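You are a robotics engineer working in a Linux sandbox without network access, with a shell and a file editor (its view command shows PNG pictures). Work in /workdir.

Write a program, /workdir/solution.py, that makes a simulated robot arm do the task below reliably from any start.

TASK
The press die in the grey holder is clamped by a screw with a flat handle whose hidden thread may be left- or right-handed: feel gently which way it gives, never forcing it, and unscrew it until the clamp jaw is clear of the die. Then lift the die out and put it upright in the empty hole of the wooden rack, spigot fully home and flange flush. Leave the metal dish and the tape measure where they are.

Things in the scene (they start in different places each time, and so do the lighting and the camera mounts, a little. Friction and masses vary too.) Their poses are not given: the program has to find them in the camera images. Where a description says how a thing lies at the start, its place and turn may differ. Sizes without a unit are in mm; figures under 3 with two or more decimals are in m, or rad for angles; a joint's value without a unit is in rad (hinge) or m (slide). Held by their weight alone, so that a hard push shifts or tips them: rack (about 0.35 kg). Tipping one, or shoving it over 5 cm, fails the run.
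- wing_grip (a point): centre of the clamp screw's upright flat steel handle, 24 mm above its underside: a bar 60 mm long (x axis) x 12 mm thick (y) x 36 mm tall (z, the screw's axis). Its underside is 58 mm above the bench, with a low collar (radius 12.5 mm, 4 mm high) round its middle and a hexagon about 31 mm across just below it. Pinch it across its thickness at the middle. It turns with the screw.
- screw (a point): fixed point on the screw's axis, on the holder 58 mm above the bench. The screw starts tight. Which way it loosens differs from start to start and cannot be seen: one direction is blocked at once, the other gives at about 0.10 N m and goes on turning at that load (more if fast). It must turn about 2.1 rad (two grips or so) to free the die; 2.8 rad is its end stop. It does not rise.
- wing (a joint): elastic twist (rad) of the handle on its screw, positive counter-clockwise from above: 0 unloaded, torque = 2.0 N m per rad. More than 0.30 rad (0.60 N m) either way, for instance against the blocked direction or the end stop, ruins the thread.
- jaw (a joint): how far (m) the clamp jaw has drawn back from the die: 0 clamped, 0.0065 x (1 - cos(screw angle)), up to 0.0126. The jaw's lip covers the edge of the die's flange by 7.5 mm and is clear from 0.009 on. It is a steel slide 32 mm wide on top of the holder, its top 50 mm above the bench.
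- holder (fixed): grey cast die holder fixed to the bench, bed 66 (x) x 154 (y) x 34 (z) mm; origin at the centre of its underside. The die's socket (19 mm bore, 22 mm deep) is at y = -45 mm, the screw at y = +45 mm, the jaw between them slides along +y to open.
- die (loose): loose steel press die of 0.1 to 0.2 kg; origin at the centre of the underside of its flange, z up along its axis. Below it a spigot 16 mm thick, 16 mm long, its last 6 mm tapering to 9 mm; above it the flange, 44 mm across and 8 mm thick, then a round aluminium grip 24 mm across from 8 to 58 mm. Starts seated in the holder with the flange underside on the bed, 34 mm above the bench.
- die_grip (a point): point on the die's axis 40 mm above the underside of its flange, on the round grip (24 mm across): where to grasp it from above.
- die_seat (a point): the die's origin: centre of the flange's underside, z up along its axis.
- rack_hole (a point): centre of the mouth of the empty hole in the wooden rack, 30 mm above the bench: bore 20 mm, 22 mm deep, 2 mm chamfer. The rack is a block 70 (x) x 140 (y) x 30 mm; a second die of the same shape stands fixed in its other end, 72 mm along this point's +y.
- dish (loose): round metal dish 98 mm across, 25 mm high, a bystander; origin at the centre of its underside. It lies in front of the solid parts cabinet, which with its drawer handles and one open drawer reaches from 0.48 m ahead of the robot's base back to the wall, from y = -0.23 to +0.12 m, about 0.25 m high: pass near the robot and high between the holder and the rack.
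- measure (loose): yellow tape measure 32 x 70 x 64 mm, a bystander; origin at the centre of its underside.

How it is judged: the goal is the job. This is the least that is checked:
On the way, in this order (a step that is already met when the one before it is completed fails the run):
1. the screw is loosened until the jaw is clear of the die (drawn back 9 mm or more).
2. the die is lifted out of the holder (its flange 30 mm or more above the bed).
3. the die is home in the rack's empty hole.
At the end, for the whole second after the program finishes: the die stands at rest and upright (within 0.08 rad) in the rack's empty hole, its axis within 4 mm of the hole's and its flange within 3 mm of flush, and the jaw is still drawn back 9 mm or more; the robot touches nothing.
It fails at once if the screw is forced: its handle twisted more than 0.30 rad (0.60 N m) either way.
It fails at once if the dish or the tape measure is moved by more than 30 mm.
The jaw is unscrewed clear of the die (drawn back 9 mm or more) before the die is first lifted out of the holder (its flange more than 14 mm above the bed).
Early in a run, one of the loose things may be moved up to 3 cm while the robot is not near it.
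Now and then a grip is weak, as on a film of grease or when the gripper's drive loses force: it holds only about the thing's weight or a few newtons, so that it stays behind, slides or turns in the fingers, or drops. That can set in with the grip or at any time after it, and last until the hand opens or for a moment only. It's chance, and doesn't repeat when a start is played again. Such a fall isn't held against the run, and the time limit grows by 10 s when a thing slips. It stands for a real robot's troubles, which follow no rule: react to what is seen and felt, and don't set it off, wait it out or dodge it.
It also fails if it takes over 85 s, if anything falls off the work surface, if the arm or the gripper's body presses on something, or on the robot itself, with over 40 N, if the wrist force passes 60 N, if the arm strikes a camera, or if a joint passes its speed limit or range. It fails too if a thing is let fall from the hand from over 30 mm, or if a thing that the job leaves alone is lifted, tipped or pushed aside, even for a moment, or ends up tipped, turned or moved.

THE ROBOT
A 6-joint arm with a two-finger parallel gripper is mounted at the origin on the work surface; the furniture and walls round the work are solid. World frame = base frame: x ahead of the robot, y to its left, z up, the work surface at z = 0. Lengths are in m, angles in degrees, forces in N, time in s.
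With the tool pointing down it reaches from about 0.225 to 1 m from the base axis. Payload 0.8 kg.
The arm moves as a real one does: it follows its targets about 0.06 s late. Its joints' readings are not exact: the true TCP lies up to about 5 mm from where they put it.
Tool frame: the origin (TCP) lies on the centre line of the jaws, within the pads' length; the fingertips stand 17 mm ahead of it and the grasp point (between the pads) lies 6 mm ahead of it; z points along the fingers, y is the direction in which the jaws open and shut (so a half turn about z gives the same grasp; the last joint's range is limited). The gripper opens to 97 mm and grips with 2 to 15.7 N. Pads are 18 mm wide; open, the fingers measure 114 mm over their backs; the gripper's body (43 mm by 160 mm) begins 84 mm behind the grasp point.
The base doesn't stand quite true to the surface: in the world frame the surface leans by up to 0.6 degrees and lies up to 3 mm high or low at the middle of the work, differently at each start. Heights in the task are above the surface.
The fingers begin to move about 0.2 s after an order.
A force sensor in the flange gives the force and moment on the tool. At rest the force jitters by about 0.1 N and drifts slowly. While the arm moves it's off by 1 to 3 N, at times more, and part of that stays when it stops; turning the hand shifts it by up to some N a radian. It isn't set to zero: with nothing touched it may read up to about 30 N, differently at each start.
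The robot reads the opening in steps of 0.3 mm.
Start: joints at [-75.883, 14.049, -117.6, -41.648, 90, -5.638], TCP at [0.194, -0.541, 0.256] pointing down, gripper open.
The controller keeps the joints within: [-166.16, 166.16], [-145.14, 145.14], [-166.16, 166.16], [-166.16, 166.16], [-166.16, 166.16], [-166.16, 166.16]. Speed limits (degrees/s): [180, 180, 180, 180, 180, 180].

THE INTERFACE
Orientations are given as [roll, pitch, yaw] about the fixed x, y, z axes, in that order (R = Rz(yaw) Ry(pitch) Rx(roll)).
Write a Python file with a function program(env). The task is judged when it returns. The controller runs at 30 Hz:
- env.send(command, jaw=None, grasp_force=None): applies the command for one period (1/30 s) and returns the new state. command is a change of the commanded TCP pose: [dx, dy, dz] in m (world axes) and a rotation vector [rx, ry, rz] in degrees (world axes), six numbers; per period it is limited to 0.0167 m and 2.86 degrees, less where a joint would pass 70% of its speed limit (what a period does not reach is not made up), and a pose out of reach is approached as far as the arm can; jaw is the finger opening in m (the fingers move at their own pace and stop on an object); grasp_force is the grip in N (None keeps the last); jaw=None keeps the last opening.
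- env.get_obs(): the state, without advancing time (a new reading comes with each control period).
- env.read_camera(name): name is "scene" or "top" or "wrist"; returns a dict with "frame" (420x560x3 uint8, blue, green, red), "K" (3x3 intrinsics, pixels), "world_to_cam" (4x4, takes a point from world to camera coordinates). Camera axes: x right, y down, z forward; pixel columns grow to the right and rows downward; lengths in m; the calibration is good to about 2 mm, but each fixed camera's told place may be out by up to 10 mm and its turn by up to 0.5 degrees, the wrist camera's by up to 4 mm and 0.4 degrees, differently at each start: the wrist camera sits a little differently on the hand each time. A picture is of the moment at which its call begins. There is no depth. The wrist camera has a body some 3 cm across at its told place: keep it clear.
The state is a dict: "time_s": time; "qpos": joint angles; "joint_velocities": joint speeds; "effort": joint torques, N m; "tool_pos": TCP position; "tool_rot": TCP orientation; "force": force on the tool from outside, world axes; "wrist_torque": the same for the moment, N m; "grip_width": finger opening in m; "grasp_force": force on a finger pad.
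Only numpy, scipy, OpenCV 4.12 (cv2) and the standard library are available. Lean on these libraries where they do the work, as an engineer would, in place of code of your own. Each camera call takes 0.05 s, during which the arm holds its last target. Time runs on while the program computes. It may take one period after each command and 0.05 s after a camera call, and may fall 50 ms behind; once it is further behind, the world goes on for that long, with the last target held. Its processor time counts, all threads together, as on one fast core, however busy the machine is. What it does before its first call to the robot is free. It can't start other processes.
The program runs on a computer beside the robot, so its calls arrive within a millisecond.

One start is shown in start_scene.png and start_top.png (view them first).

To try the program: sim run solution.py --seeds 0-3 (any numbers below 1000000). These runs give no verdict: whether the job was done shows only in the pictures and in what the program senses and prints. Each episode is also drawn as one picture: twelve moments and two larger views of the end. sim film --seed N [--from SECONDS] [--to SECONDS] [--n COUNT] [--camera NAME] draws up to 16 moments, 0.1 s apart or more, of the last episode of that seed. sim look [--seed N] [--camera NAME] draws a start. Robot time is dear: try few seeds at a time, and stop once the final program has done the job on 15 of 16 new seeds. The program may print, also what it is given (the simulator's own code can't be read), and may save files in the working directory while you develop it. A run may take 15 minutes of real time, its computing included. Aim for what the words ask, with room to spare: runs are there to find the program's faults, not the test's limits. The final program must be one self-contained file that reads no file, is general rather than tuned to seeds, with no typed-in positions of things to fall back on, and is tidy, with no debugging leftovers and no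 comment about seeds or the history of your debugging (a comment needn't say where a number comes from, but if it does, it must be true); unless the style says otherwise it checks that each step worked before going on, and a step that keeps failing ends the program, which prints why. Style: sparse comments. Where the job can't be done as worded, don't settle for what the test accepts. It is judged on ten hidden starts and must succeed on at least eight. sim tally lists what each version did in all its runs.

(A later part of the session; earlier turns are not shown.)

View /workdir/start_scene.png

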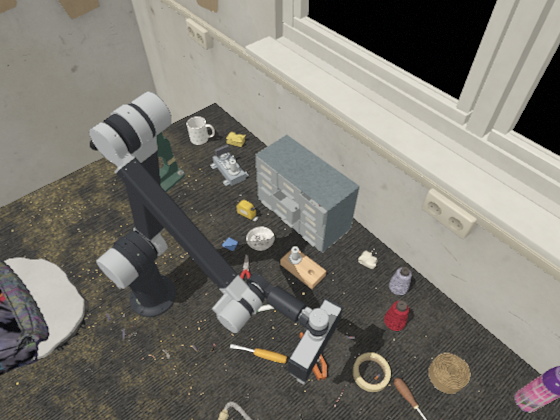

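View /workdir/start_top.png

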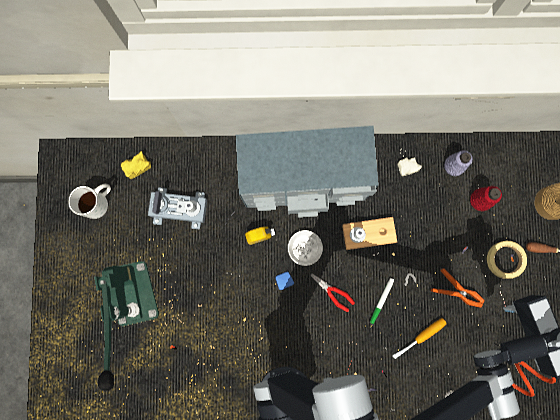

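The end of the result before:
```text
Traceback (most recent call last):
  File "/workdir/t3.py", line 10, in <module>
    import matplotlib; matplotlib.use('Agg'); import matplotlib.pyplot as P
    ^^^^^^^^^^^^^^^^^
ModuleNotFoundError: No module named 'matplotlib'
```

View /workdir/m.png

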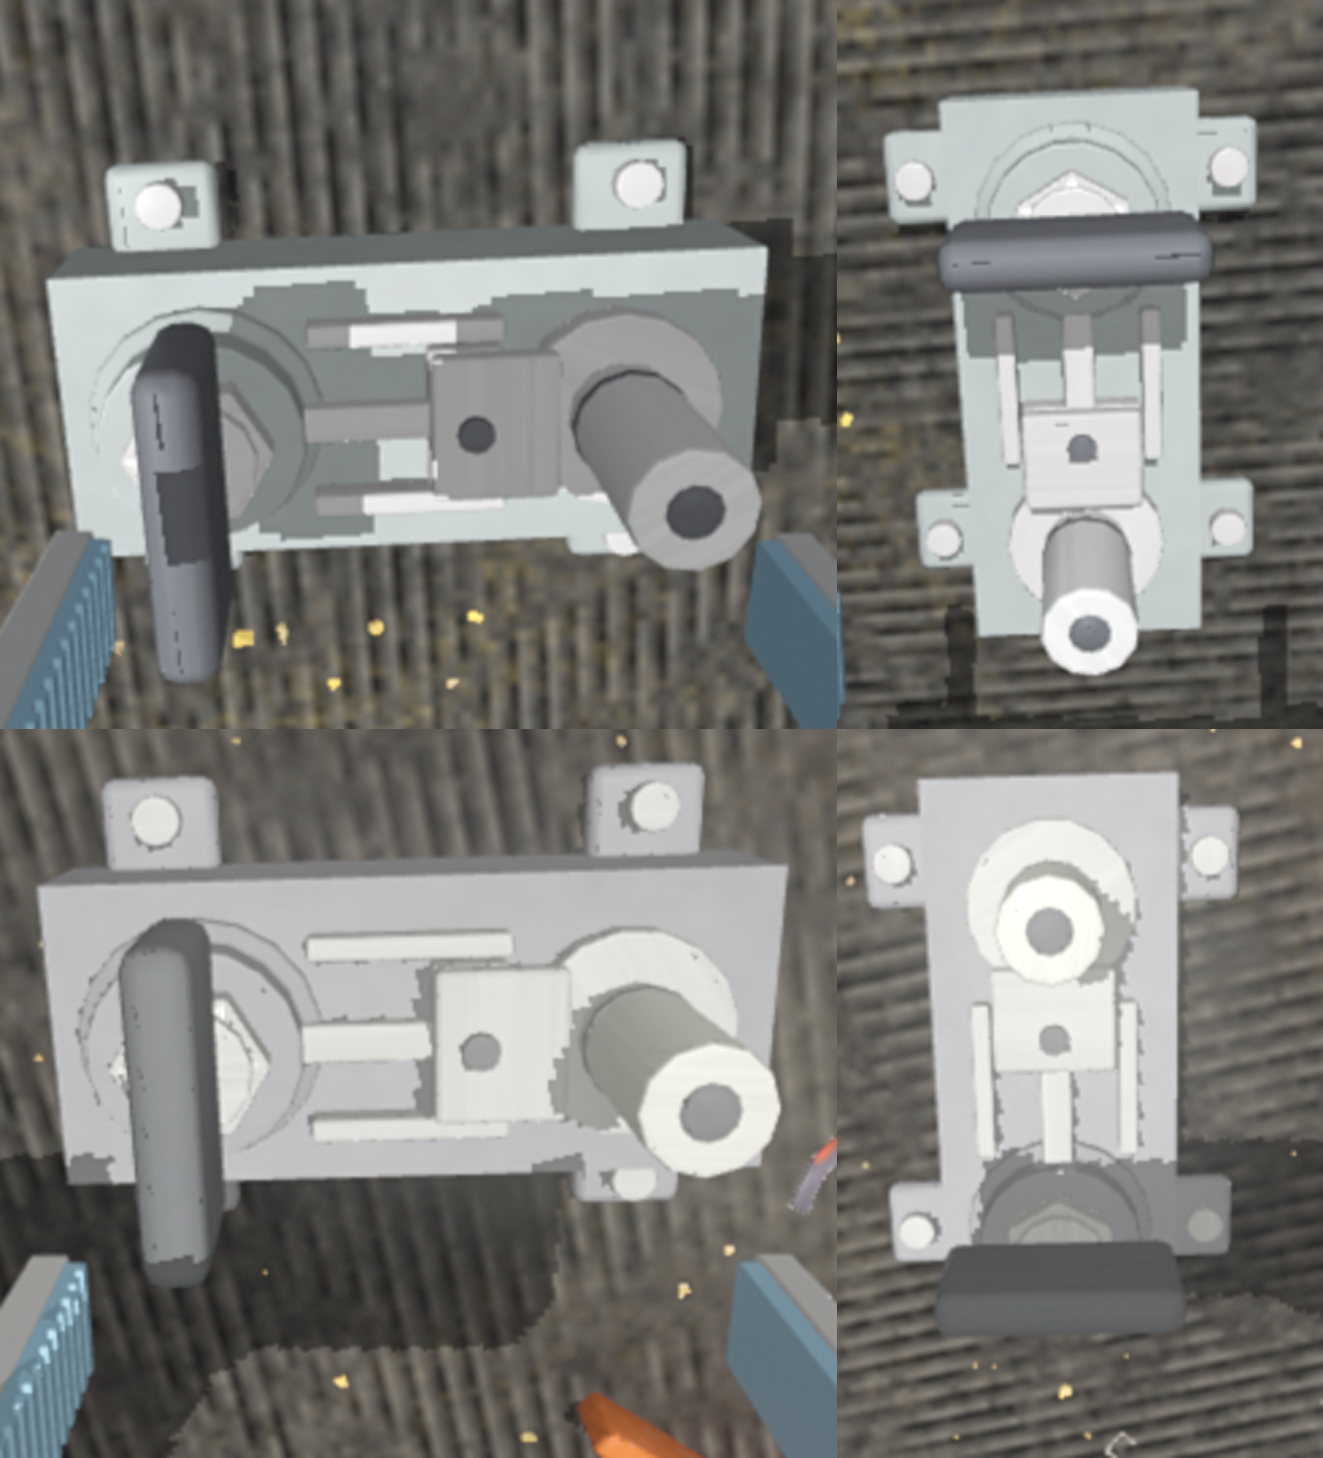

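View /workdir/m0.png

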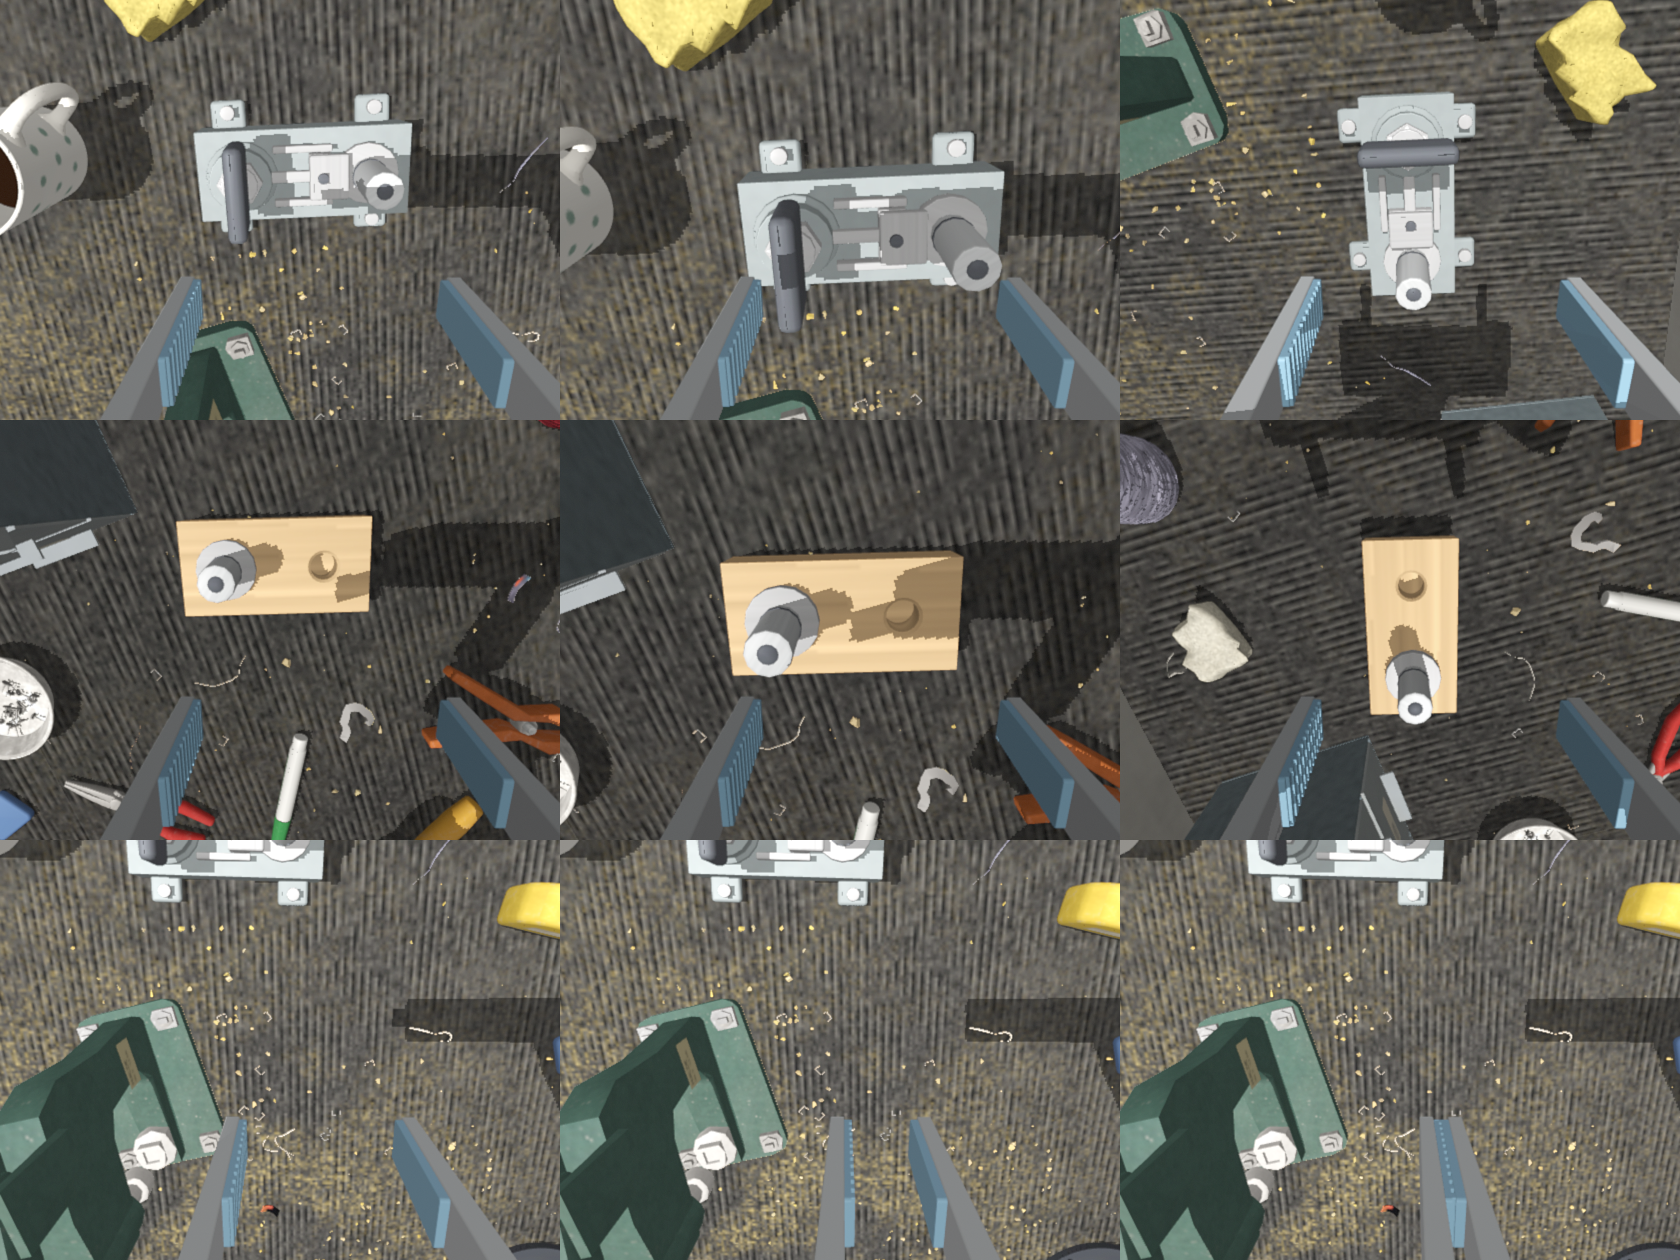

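```bash
cd /workdir; cat > vis.py <<'E'
import cv2
import numpy as np
from scipy.ndimage import map_coordinates
from scipy.optimize import least_squares
from scipy.spatial.transform import Rotation as Rot

cv2.setNumThreads(1)
DT = 1 / 30
DEG = np.pi / 180
UP = np.array([0.0, 0.0, 1.0])

BED = (0.066, 0.154, 0.034)
RACK = (0.070, 0.140, 0.030)
SOCKET = np.array([0.0, -0.045, 0.034])
WING_GRIP = np.array([0.0, 0.045, 0.082])
JAW_DOT = np.array([0.0, -0.008, 0.050])
RACK_HOLE = np.array([0.0, -0.036, 0.030])
RACK_DIE = np.array([0.0, 0.036, 0.030])
DIE_TOP = 0.058
MOUNT_SIGMA = np.r_[[0.0025] * 3, [0.25 * DEG] * 3]
POSE_SIGMA = np.array([0.05, 0.05, 0.004, 0.5 * DEG, 0.5 * DEG, 0.5])


class Failure(Exception):
    pass


def place(pose, points):
    """Points of a body to the world; pose is [x, y, z, roll, pitch, yaw]."""
    return Rot.from_euler("xyz", pose[3:6]).apply(points) + pose[:3]


class Picture:
    def __init__(self, camera):
        self.frame, self.K, self.told = camera["frame"], camera["K"], camera["world_to_cam"]

    def matrix(self, mount):
        correction = np.c_[Rot.from_rotvec(mount[3:]).as_matrix(), mount[:3]]
        return self.K @ correction @ self.told

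    def project(self, points, mount):
        m = self.matrix(mount)
        q = points @ m[:, :3].T + m[:, 3]
        return q[..., :2] / q[..., 2:]

    def plan_view(self, mount, z, low, high, step):
        """The picture as seen on the plane at height z: columns along x, rows along y."""
        to_world = np.array([[step, 0, low[0]], [0, step, low[1]], [0, 0, z], [0, 0, 1]])
        size = tuple(int(n) for n in np.subtract(high, low) / step)
        return cv2.warpPerspective(self.frame, self.matrix(mount) @ to_world, size,
                                   flags=cv2.INTER_LINEAR | cv2.WARP_INVERSE_MAP).astype(np.float32)

    def log_channel(self, channel):
        return cv2.GaussianBlur(np.log(self.frame[..., channel] + np.float32(20)), (0, 0), 0.7)


def greyness(image):
    low, high = image.min(2), image.max(2)
    bright = np.clip(np.log((low + 10) / (np.median(low) + 10)) / 0.7, 0, 1)
    return bright * np.clip((low / (high + 1) - 0.68) / 0.1, 0, 1)


def woodness(image):
    blue, _, red = cv2.split(image)
    return np.clip((red - blue - 20) / 35, 0, 1) * np.clip((blue / (red + 1) - 0.15) / 0.1, 0, 1)


def find_block(picture, mount, size, colour, low, high, step, yaws, band):
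    """Best match of a rectangle of the given colour: (pose, contrast with its surroundings)."""
    likeness = colour(picture.plan_view(mount, size[2], low, high, step))
    half = int((size[1] / 2 + band + 0.015) / step)
    y, x = np.mgrid[-half:half + 1, -half:half + 1] * step
    best = (None, -1.0)
    for yaw in yaws:
        c, s = np.cos(yaw), np.sin(yaw)
        out = np.maximum(abs(c * x + s * y) - size[0] / 2, abs(c * y - s * x) - size[1] / 2)
        inner, outer = (out < 0) & (out > -band), (out > 0) & (out < band)
        kernel = np.float32(inner / inner.sum() - outer / outer.sum())
        score = cv2.filter2D(likeness, -1, kernel, borderType=cv2.BORDER_REPLICATE)
        _, peak, _, at = cv2.minMaxLoc(score)
        if peak > best[1]:
            best = (np.r_[np.add(low, np.multiply(at, step)), 0, 0, 0, yaw], peak)
    return best


# An outline is an array of short segments [n, 2, 3] with the brighter side on their left.
def rectangle(size):
    corners = np.array([[1, 1, 2], [-1, 1, 2], [-1, -1, 2], [1, -1, 2], [1, 1, 2]]) * np.array(size) / 2
    sides = [np.linspace(a, b, 24)[1:-1] for a, b in zip(corners, corners[1:])]
    return np.concatenate([np.stack([side[:-1], side[1:]], 1) for side in sides])


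def dark_dot(centre, radius):
    angle = -np.linspace(0, 2 * np.pi, 16, endpoint=False)[:, None] + [0.01, -0.01]
    return centre + radius * np.stack([np.cos(angle), np.sin(angle), 0 * angle], -1)


def edge_profiles(picture, image, mount, outline, reach):
    """Brightness slope across each segment, at half-pixel steps up to `reach` pixels away."""
    ends = picture.project(outline, mount)
    middle, along = ends.mean(-2), ends[..., 1, :] - ends[..., 0, :]
    normal = along[..., ::-1] * [1, -1] / np.linalg.norm(along, axis=-1, keepdims=True)
    offsets = np.arange(-reach - 0.5, reach + 0.75, 0.5)
    at = middle[..., None, :] + offsets[:, None] * normal[..., None, :]
    values = map_coordinates(image, [at[..., 1], at[..., 0]], order=1, mode="nearest")
    return middle, normal, offsets[1:-1], values[..., 2:] - values[..., :-2]


def fit_outline(pictures, channel, outline_of, start, prior, sigma, reaches=(7, 4, 2, 2)):
    """Fit [mount, body parameters] to the edges; also gives the share of pictures backing each segment."""
    images = [picture.log_channel(channel) for picture in pictures]
    x = np.array(start, float)
    for reach in reaches:
        edges = []
        for picture, image in zip(pictures, images):
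            middle, normal, offsets, slope = edge_profiles(picture, image, x[:6], outline_of(x[6:]), reach)
            k = np.clip(slope.argmax(1), 1, len(offsets) - 2)
            a, b, c = (slope[np.arange(len(k)), k + j] for j in (-1, 0, 1))
            found = (b > 0.04) & (b >= a) & (b >= c)
            shift = offsets[k] + 0.25 * (a - c) / np.minimum(a - 2 * b + c, -1e-6)
            edges.append((middle + shift[:, None] * normal, normal, found))

        def misses(x):
            points = outline_of(x[6:]).mean(1)
            return np.array([((picture.project(points, x[:6]) - edge) * normal).sum(1) * found
                             for picture, (edge, normal, found) in zip(pictures, edges)])

        def residuals(x):
            miss = misses(x).ravel() / (0.25 * reach)
            return np.r_[np.sign(miss) * np.sqrt(np.log1p(miss ** 2)), (x - prior) / sigma]

        x = least_squares(residuals, x, x_scale=sigma, max_nfev=6).x
    return x, ((abs(misses(x)) < 1) & [found for _, _, found in edges]).mean(0)


def best_outline(picture, channel, mount, outlines):
    """Index of the candidate outline that lies best on the edges, and its mean edge strength."""
    slope = edge_profiles(picture, picture.log_channel(channel), mount, np.array(outlines), 0.5)[3]
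    score = np.clip(slope.mean(-1), -0.15, 0.15).mean(-1)
    return score.argmax(), score.max()
E
cat > t4.py <<'E'
from vis import *
import glob,pickle,time
np.set_printoptions(precision=2,suppress=True,linewidth=200)
Z=np.zeros(6); out=[]
def draw(p,m,ol):
    im=cv2.resize(p.frame,None,fx=2,fy=2,interpolation=cv2.INTER_CUBIC)
    for q in p.project(ol.mean(1),m): cv2.circle(im,tuple(np.int32((q*2+.5)*16)),16,(0,0,255),-1,shift=4)
    return im[60:660,280:960]
for k,f in enumerate(sorted(glob.glob('d/p1*'))):
    top,H,R,V,log=pickle.load(open(f,'rb'))
    d={n:Picture(c) for n,c,o in V}
    for n,size,col,ch in (('H',BED,greyness,0),('R',RACK,woodness,2)):
        t=time.process_time()
        p,s=find_block(Picture(top),Z,size,col,(.25,-.6),(.68,.6),.004,np.arange(-90,90,5)*DEG,.03); print(n,p*1000,s)
        p,s=find_block(d[n+'hi'],Z,size,col,p[:2]-.13,p[:2]+.13,.0015,p[5]+np.arange(-9,10,1.5)*DEG,.006); print(n,p*1000,s,time.process_time()-t)
        if n=='H':
            def ol(b): return place(b,np.concatenate([rectangle(BED),dark_dot(SOCKET+[b[6],b[7],DIE_TOP],b[8]),dark_dot(JAW_DOT+[0,b[9],b[11]],b[10])]).reshape(-1,3)).reshape(-1,2,3)
            e=[0,0,.005,0,.004,0]; es=[.001,.001,.001,.005,.001,.002]
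        else:
            def ol(b): return place(b,np.concatenate([rectangle(RACK),dark_dot(RACK_DIE+[b[6],b[7],DIE_TOP],b[8])]).reshape(-1,3)).reshape(-1,2,3)
            e=[0,0,.005]; es=[.001]*3
        x0=np.r_[Z,p,e]
        for names in (['hi','side'],['hi','lo','side']):
            P=[d[n+a] for a in names]
            x,sup=fit_outline(P,ch,ol,x0,x0,np.r_[MOUNT_SIGMA,POSE_SIGMA,es])
            print(x*1000,sup[:84].mean(),sup[84:100].mean(),sup[100:].sum()/16,time.process_time()-t)
        out.append(np.hstack([draw(p_,x[:6],ol(x[6:])) for p_ in P]))
cv2.imwrite('m.png',np.vstack(out))
E
OMP_NUM_THREADS=1 python3 t4.py
```

View /workdir/m.png

```text
H [514. 340.   0.   0.   0.   0.] 0.6651989817619324
H [498.  337.5   0.    0.    0.    0. ] 0.6067653298377991 0.31318681000000015
[  0.02  -0.22  -1.32  -3.58  -2.76  -0.86 499.41 335.8    3.08   0.65   0.09 -25.24  -0.35  -0.1    4.9    6.08   2.5    0.73] 0.6547619047619048 0.5625 0.46875 0.8566770000000001
[  2.59   1.27  -0.61  -4.7   -4.04  -2.12 501.33 337.69   2.64  -1.45   1.26 -25.47  -0.36  -0.13   4.95   4.82   1.     1.78] 0.7301587301587301 0.7291666666666666 0.5416666666666666 1.462234189
R [ 458.  -332.     0.     0.     0.  -261.8] 0.7857828140258789
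R [ 466.  -324.     0.     0.     0.  -261.8] 0.8871855735778809 0.27032863099999993
[   0.96    1.75   -0.14   -2.7     1.21    0.32  469.26 -322.72    1.66   25.08    5.68 -251.74   -0.64    0.92    4.75] 0.9166666666666666 1.0 0.0 0.6100690690000001
[   2.01    1.64    0.4    -3.94   -2.35   -1.68  469.25 -322.6     0.28   32.6    -1.01 -257.16    0.02    1.75    4.84] 0.8888888888888887 1.0 0.0 0.9041308090000002
H [ 450.  -400.     0.     0.     0.  -261.8] 0.7232193946838379
H [ 458.   -410.      0.      0.      0.   -183.26] 0.5737727880477905 0.17110575599999978
[  -1.45    1.51   -0.56   -4.03   -2.52   -0.39  460.22 -412.23    2.5     0.56    1.   -180.73    0.09    0.32    5.03   -4.28    4.      0.99] 0.7559523809523809 1.0 1.0 0.4919252089999997
[  -1.09    2.08   -0.32   -2.44   -3.52   -4.71  460.   -412.49    2.32   -2.98    5.13 -184.72   -0.01    0.19    5.04   -4.33    4.04    1.41] 0.7817460317460319 1.0 1.0 0.8618723819999996
R [498.   380.     0.     0.     0.   -87.27] 0.7610236406326294
R [524.   367.     0.     0.     0.   -34.91] 0.44492635130882263 0.1861777240000002
[ -1.02   1.2   -0.64  -4.91  -3.64  -0.93 527.63 363.67   2.45  12.44   0.52 -34.43   0.34   0.41   5.04] 0.9166666666666666 1.0 0.0 0.44465996799999985
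[  1.11  -1.28  -1.35  -9.24  -6.18  -6.87 526.2  364.61   1.99  12.4    4.55 -40.53  -0.23   0.74   5.01] 0.9087301587301588 0.6875 0.0 0.721553492
```

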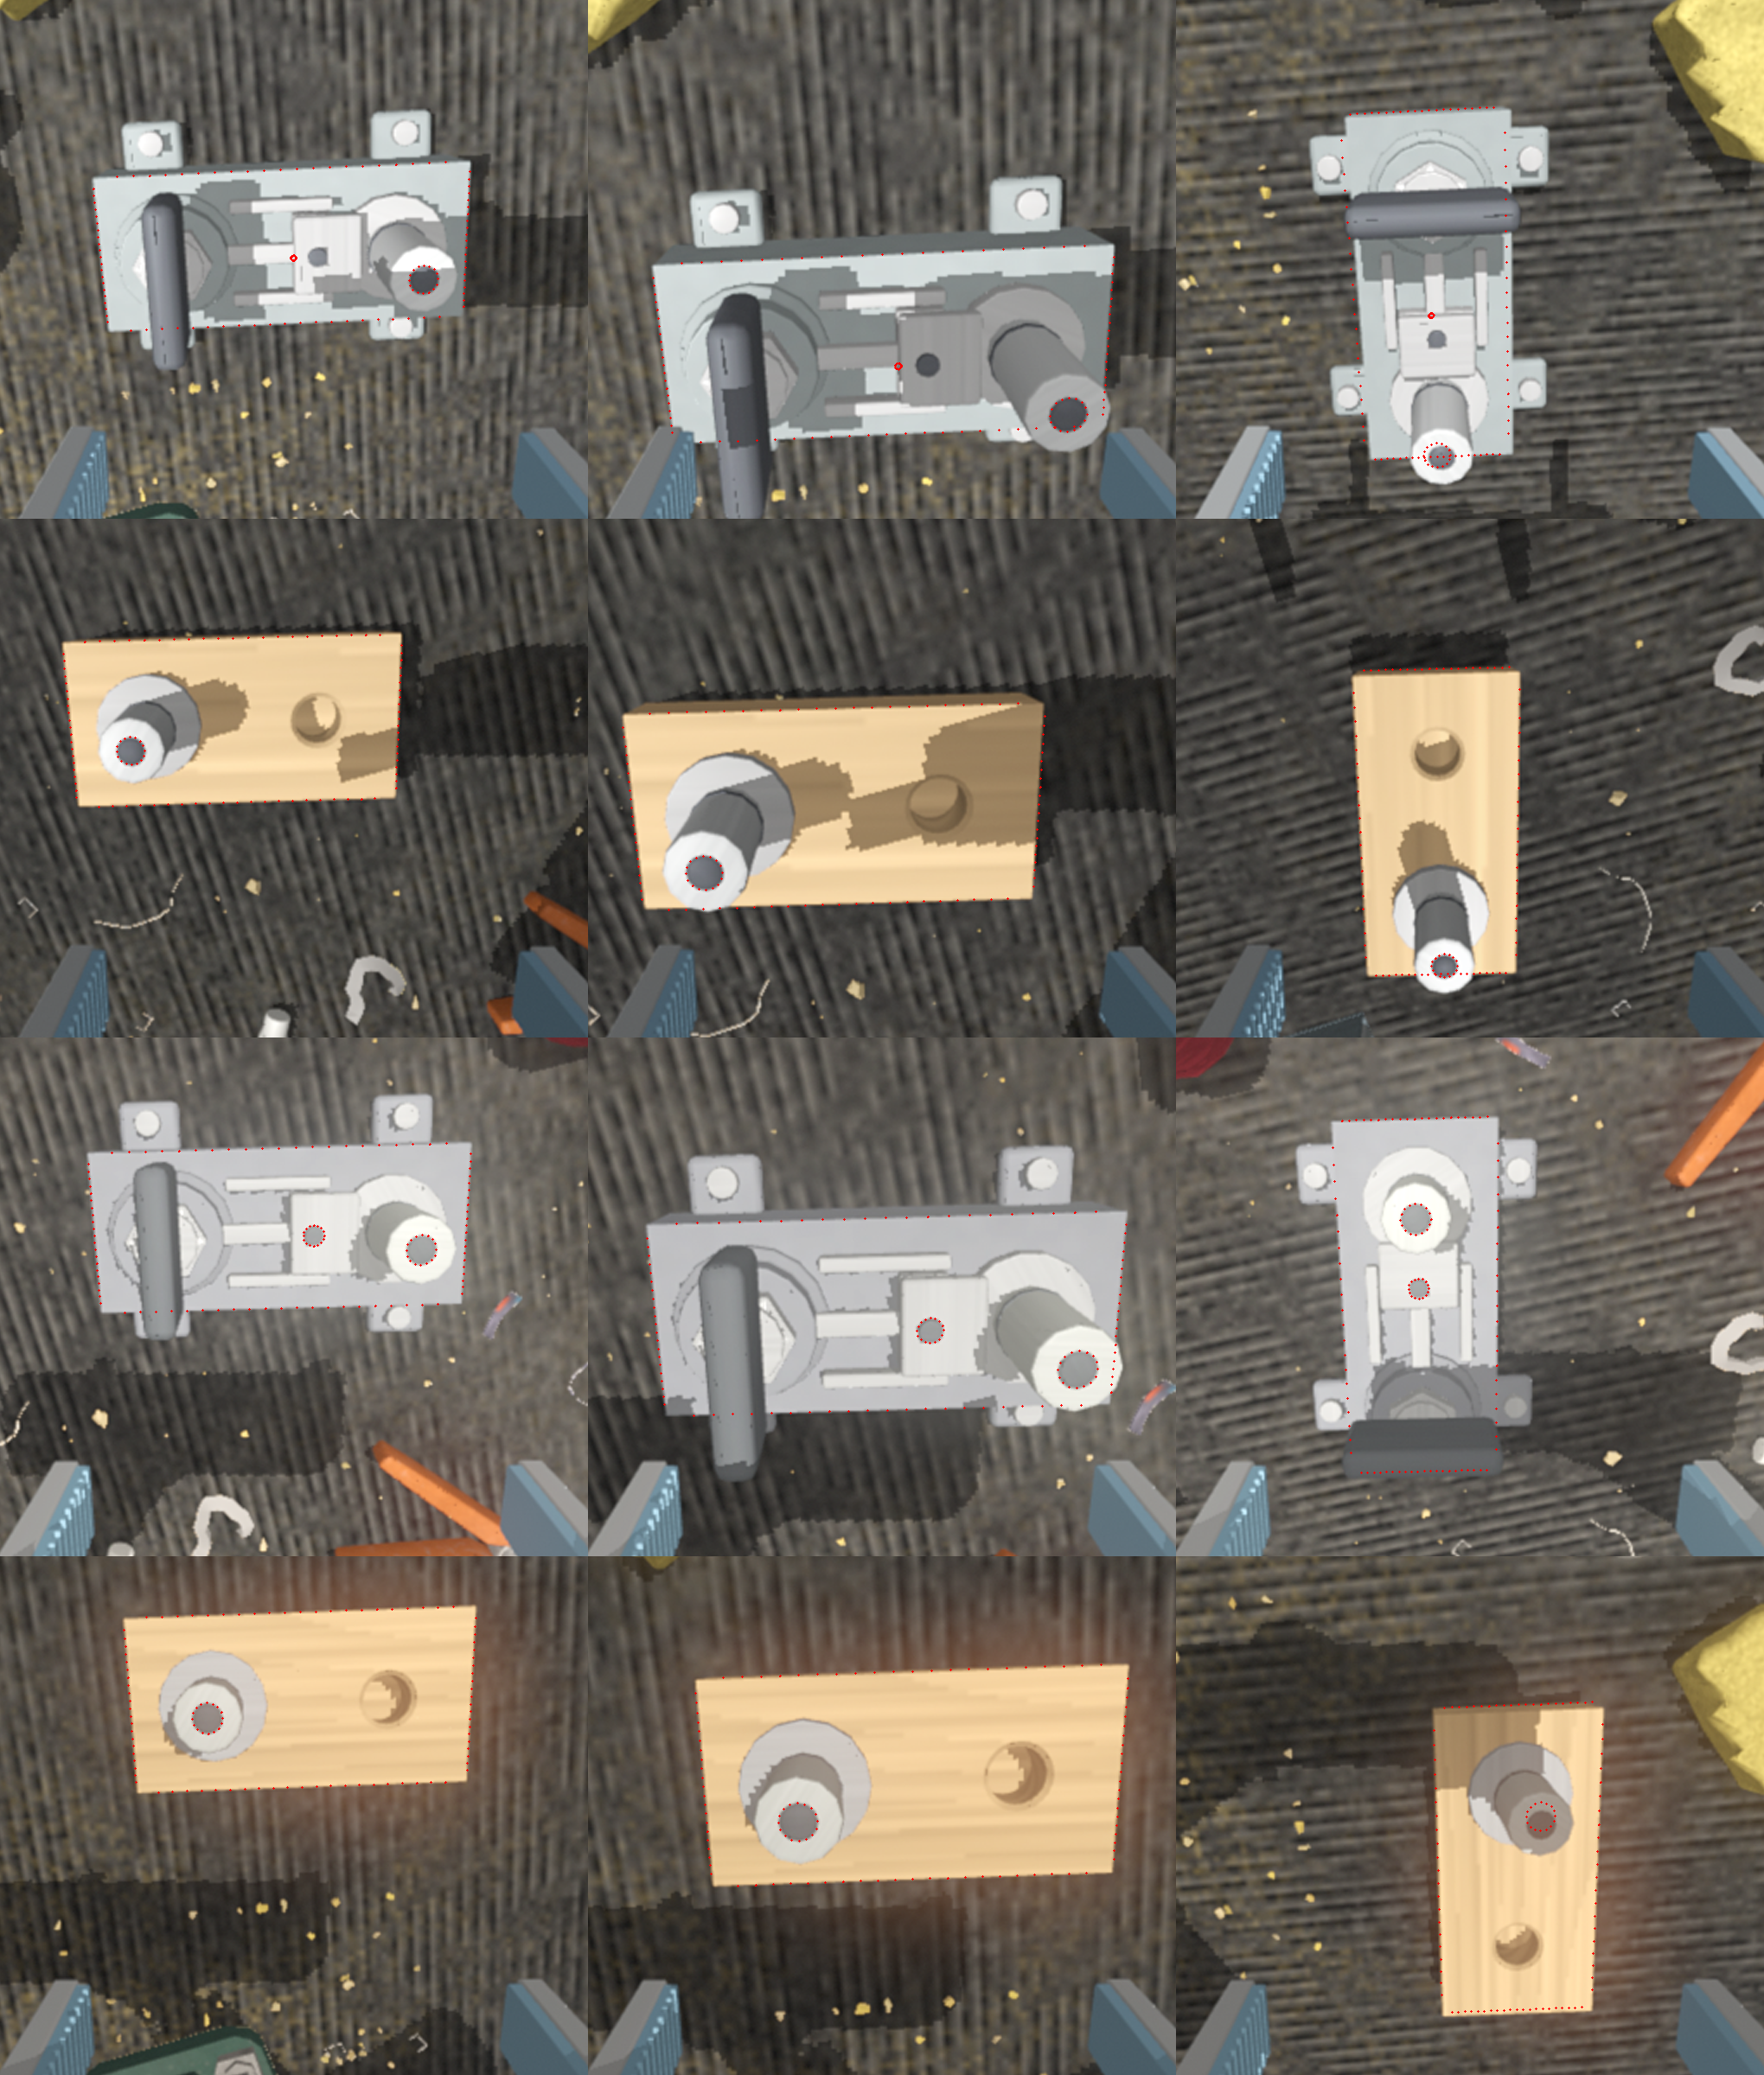

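```bash
cd /workdir; python3 - <<'E'
s=open('vis.py').read()
a=s.index('def fit_outline'); b=s.index('def best_outline')
s=s[:a]+'''def misses(picture, edges, mount, outline):
    points, normals, found = edges
    return ((picture.project(outline.mean(1), mount) - points) * normals).sum(1) * found


def trace(picture, channel, mount, outline_of, start, sigma):
    """Fit a body's parameters to one picture: (parameters, edge points that agree with them)."""
    image = picture.log_channel(channel)
    x = start
    for reach in (6, 4, 2, 2):
        middle, normals, offsets, slope = edge_profiles(picture, image, mount, outline_of(x), reach)
        k = np.clip(slope.argmax(1), 1, len(offsets) - 2)
        a, b, c = (slope[np.arange(len(k)), k + j] for j in (-1, 0, 1))
        found = (b > 0.04) & (b >= a) & (b >= c)
        shift = offsets[k] + found * 0.25 * (a - c) / np.minimum(a - 2 * b + c, -1e-6)
        edges = (middle + shift[:, None] * normals, normals, found)
        x = least_squares(lambda y: np.r_[misses(picture, edges, mount, outline_of(y)), 0.5 * (y - start) / sigma],
                          x, x_scale=sigma, loss="soft_l1", f_scale=0.15 * reach, max_nfev=8).x
    return x, (*edges[:2], found & (abs(misses(picture, edges, mount, outline_of(x))) < 0.8))


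def adjust(sightings, outline_of, start, sigma):
    """Fit the camera's mounting error and the body to pictures taken from several sides."""
    prior, sigma = np.r_[np.zeros(6), start], np.r_[MOUNT_SIGMA, sigma]

    def residuals(x):
        outline = outline_of(x[6:])
        return np.concatenate([misses(*seen, x[:6], outline) / 0.7 for seen in sightings] + [(x - prior) / sigma])

    fit = least_squares(residuals, prior, x_scale=sigma, max_nfev=10)
    return fit.x[:6], fit.x[6:], 0.7 * np.sqrt(2 * fit.cost / sum(edges[2].sum() for _, edges in sightings))


'''+s[b:]
s=s.replace('-0.008, 0.050','-0.0123, 0.051')
open('vis.py','w').write(s)
s=open('t4.py').read()
a=s.index('        x0=np.r_'); b=s.index('        out.append')
s=s[:a]+'''        sg=np.r_[POSE_SIGMA,es]; S={}
        for a in ['hi','lo','side']:
            q,s=find_block(d[n+a],Z,size,col,p[:2]-.11,p[:2]+.11,.0015,p[5]+np.arange(-1.5,2,1.5)*DEG,.006)
            x,ed=trace(d[n+a],ch,Z,ol,np.r_[q,e],sg); S[a]=(d[n+a],ed); print('   ',a,x*1000,ed[2][:84].mean(),ed[2][84:100].sum(),ed[2][100:].sum())
        for names in (['hi','side'],['lo','side'],['hi','lo','side']):
            P=[d[n+a] for a in names]
            m,b,r=adjust([S[a] for a in names],ol,np.r_[p,e],sg); x=np.r_[m,b]
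            print(x*1000,r,time.process_time()-t)
'''+s[b:]
open('t4.py','w').write(s)
E
OMP_NUM_THREADS=1 python3 t4.py
```

```text
H [514. 340.   0.   0.   0.   0.] 0.6651989817619324
H [498.  337.5   0.    0.    0.    0. ] 0.6067653298377991 0.33031951599999987
    hi [498.89 336.84   4.46   7.35   3.69 -25.72  -0.39   0.1    4.9   -0.54   4.01   0.39] 0.9285714285714286 16 16
    lo [498.8  336.38   3.59   3.78   6.85 -24.56  -0.39  -0.11   4.99  -0.23   3.96   0.9 ] 0.8571428571428571 16 16
    side [504.76 335.47   5.5    5.96  -3.87 -27.    -0.09  -0.05   4.85  -0.93   3.98   0.02] 0.7261904761904762 16 15
[  1.3    2.9   -0.4   -2.69   2.95   0.63 502.65 338.81   3.17   1.25   0.01 -25.79  -0.22  -0.55   4.87  -0.97   3.99   0.42] 0.26626842831911735 1.3982258920000001
[  0.65   2.26  -0.27  -4.23   5.92   1.75 502.22 338.4    2.35  -4.07   2.93 -23.49  -0.21  -1.11   4.92  -0.93   3.95   0.95] 0.33392293783356897 1.5059156790000001
[  1.68   2.39  -0.35  -4.54   2.3   -5.79 502.42 338.55   2.49  -4.1    1.88 -30.51  -0.36  -0.8    4.92  -0.84   3.97   0.91] 0.3395295311829047 1.6308984249999998
R [ 458.  -332.     0.     0.     0.  -261.8] 0.7857828140258789
R [ 466.  -324.     0.     0.     0.  -261.8] 0.8871855735778809 0.27508833200000016
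    hi [ 465.8  -323.34    1.36    0.33   26.89 -250.22   -2.03   -0.79    4.83] 1.0 16 0
    lo [ 465.81 -323.27   -0.4     3.93    7.31 -250.4    -0.53   -0.43    4.95] 0.9761904761904762 16 0
    side [ 468.77 -320.2     3.27   25.22   -1.66 -251.36    0.03    0.75    4.67] 0.8928571428571429 16 0
[   1.17    1.5    -0.11   -3.46    0.39    0.    469.25 -322.6     1.4    26.61    5.92 -252.32   -0.68    1.02    4.74] 0.3969920930478128 1.0543677200000001
[   1.83    0.84    0.3    -7.28   -2.23   -1.09  469.18 -322.69   -0.11   33.99   -2.31 -255.17    0.03    1.93    4.82] 0.48265069360131313 1.1373924770000001
[   2.08    2.25    0.7    -1.36   -2.22   -0.51  469.31 -322.45    0.62   32.28    4.85 -254.11   -0.33    1.64    4.82] 0.5061934880190182 1.2346266310000003
H [ 450.  -400.     0.     0.     0.  -261.8] 0.7232193946838379
H [ 458.   -410.      0.      0.      0.   -183.26] 0.5737727880477905 0.25089094099999976
    hi [ 458.11 -409.48    3.5     0.09    5.4  -181.49    0.08    0.11    5.02   -0.04    4.      0.45] 0.9285714285714286 16 16
    lo [ 457.89 -409.89    3.19    2.72   10.55 -181.45   -0.23    0.3     5.07    0.1     4.09    0.78] 0.8333333333333334 16 16
    side [ 463.23 -408.8     6.11   46.59   -1.07 -180.74    0.05    2.72    5.      0.4     3.98   -0.01] 0.6904761904761905 16 16
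[  -2.47    0.34   -1.15   -9.04    1.74    1.04  460.91 -411.43    3.07   30.91   -5.22 -182.92    0.21    2.26    5.03    0.73    4.02   -1.17] 0.4306688389317449 0.9586378560000002
[  -2.72    1.14   -0.69   -8.4     3.24    1.71  461.07 -412.03    2.56   34.84   -6.43 -184.42    0.23    2.5     5.08    0.96    4.09   -0.55] 0.47134300497406306 1.0280149669999998
[  -1.83    2.15   -0.49   -4.06    0.61   -9.46  460.91 -411.89    2.87   31.82   -3.95 -194.48    0.34    2.43    5.08    0.98    4.07   -0.62] 0.48190864283306906 1.1032483710000003
R [498.   380.     0.     0.     0.   -87.27] 0.7610236406326294
R [524.   367.     0.     0.     0.   -34.91] 0.44492635130882263 0.18833549400000038
    hi [525.   366.08   3.05  15.31  11.87 -35.41  -0.14   0.39   5.  ] 1.0 16 0
    lo [525.14 365.43   2.7   20.22  24.08 -36.19  -0.91   0.78   5.02] 1.0 16 0
    side [524.55 362.95   6.33 -16.6   16.37 -36.8   -0.34  -2.95   5.04] 0.9761904761904762 16 0
[ -2.4    1.4   -0.68  -2.57   2.27   1.22 527.02 364.02   2.74 -18.94   3.61 -34.6    0.4   -2.76   5.04] 0.5279688813435691 0.6965005189999998
[ -1.62   0.64  -0.66  -4.11   0.28   0.49 526.93 363.58   2.11 -15.72   6.16 -33.44   0.04  -2.41   5.07] 0.6786116062715342 0.762158049
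[ -1.42   0.38  -0.72  -6.03   0.05  -9.97 526.8  363.4    2.07 -13.92   5.94 -43.91  -0.12  -1.96   5.05] 0.6136145630995767 0.8295503889999996
```

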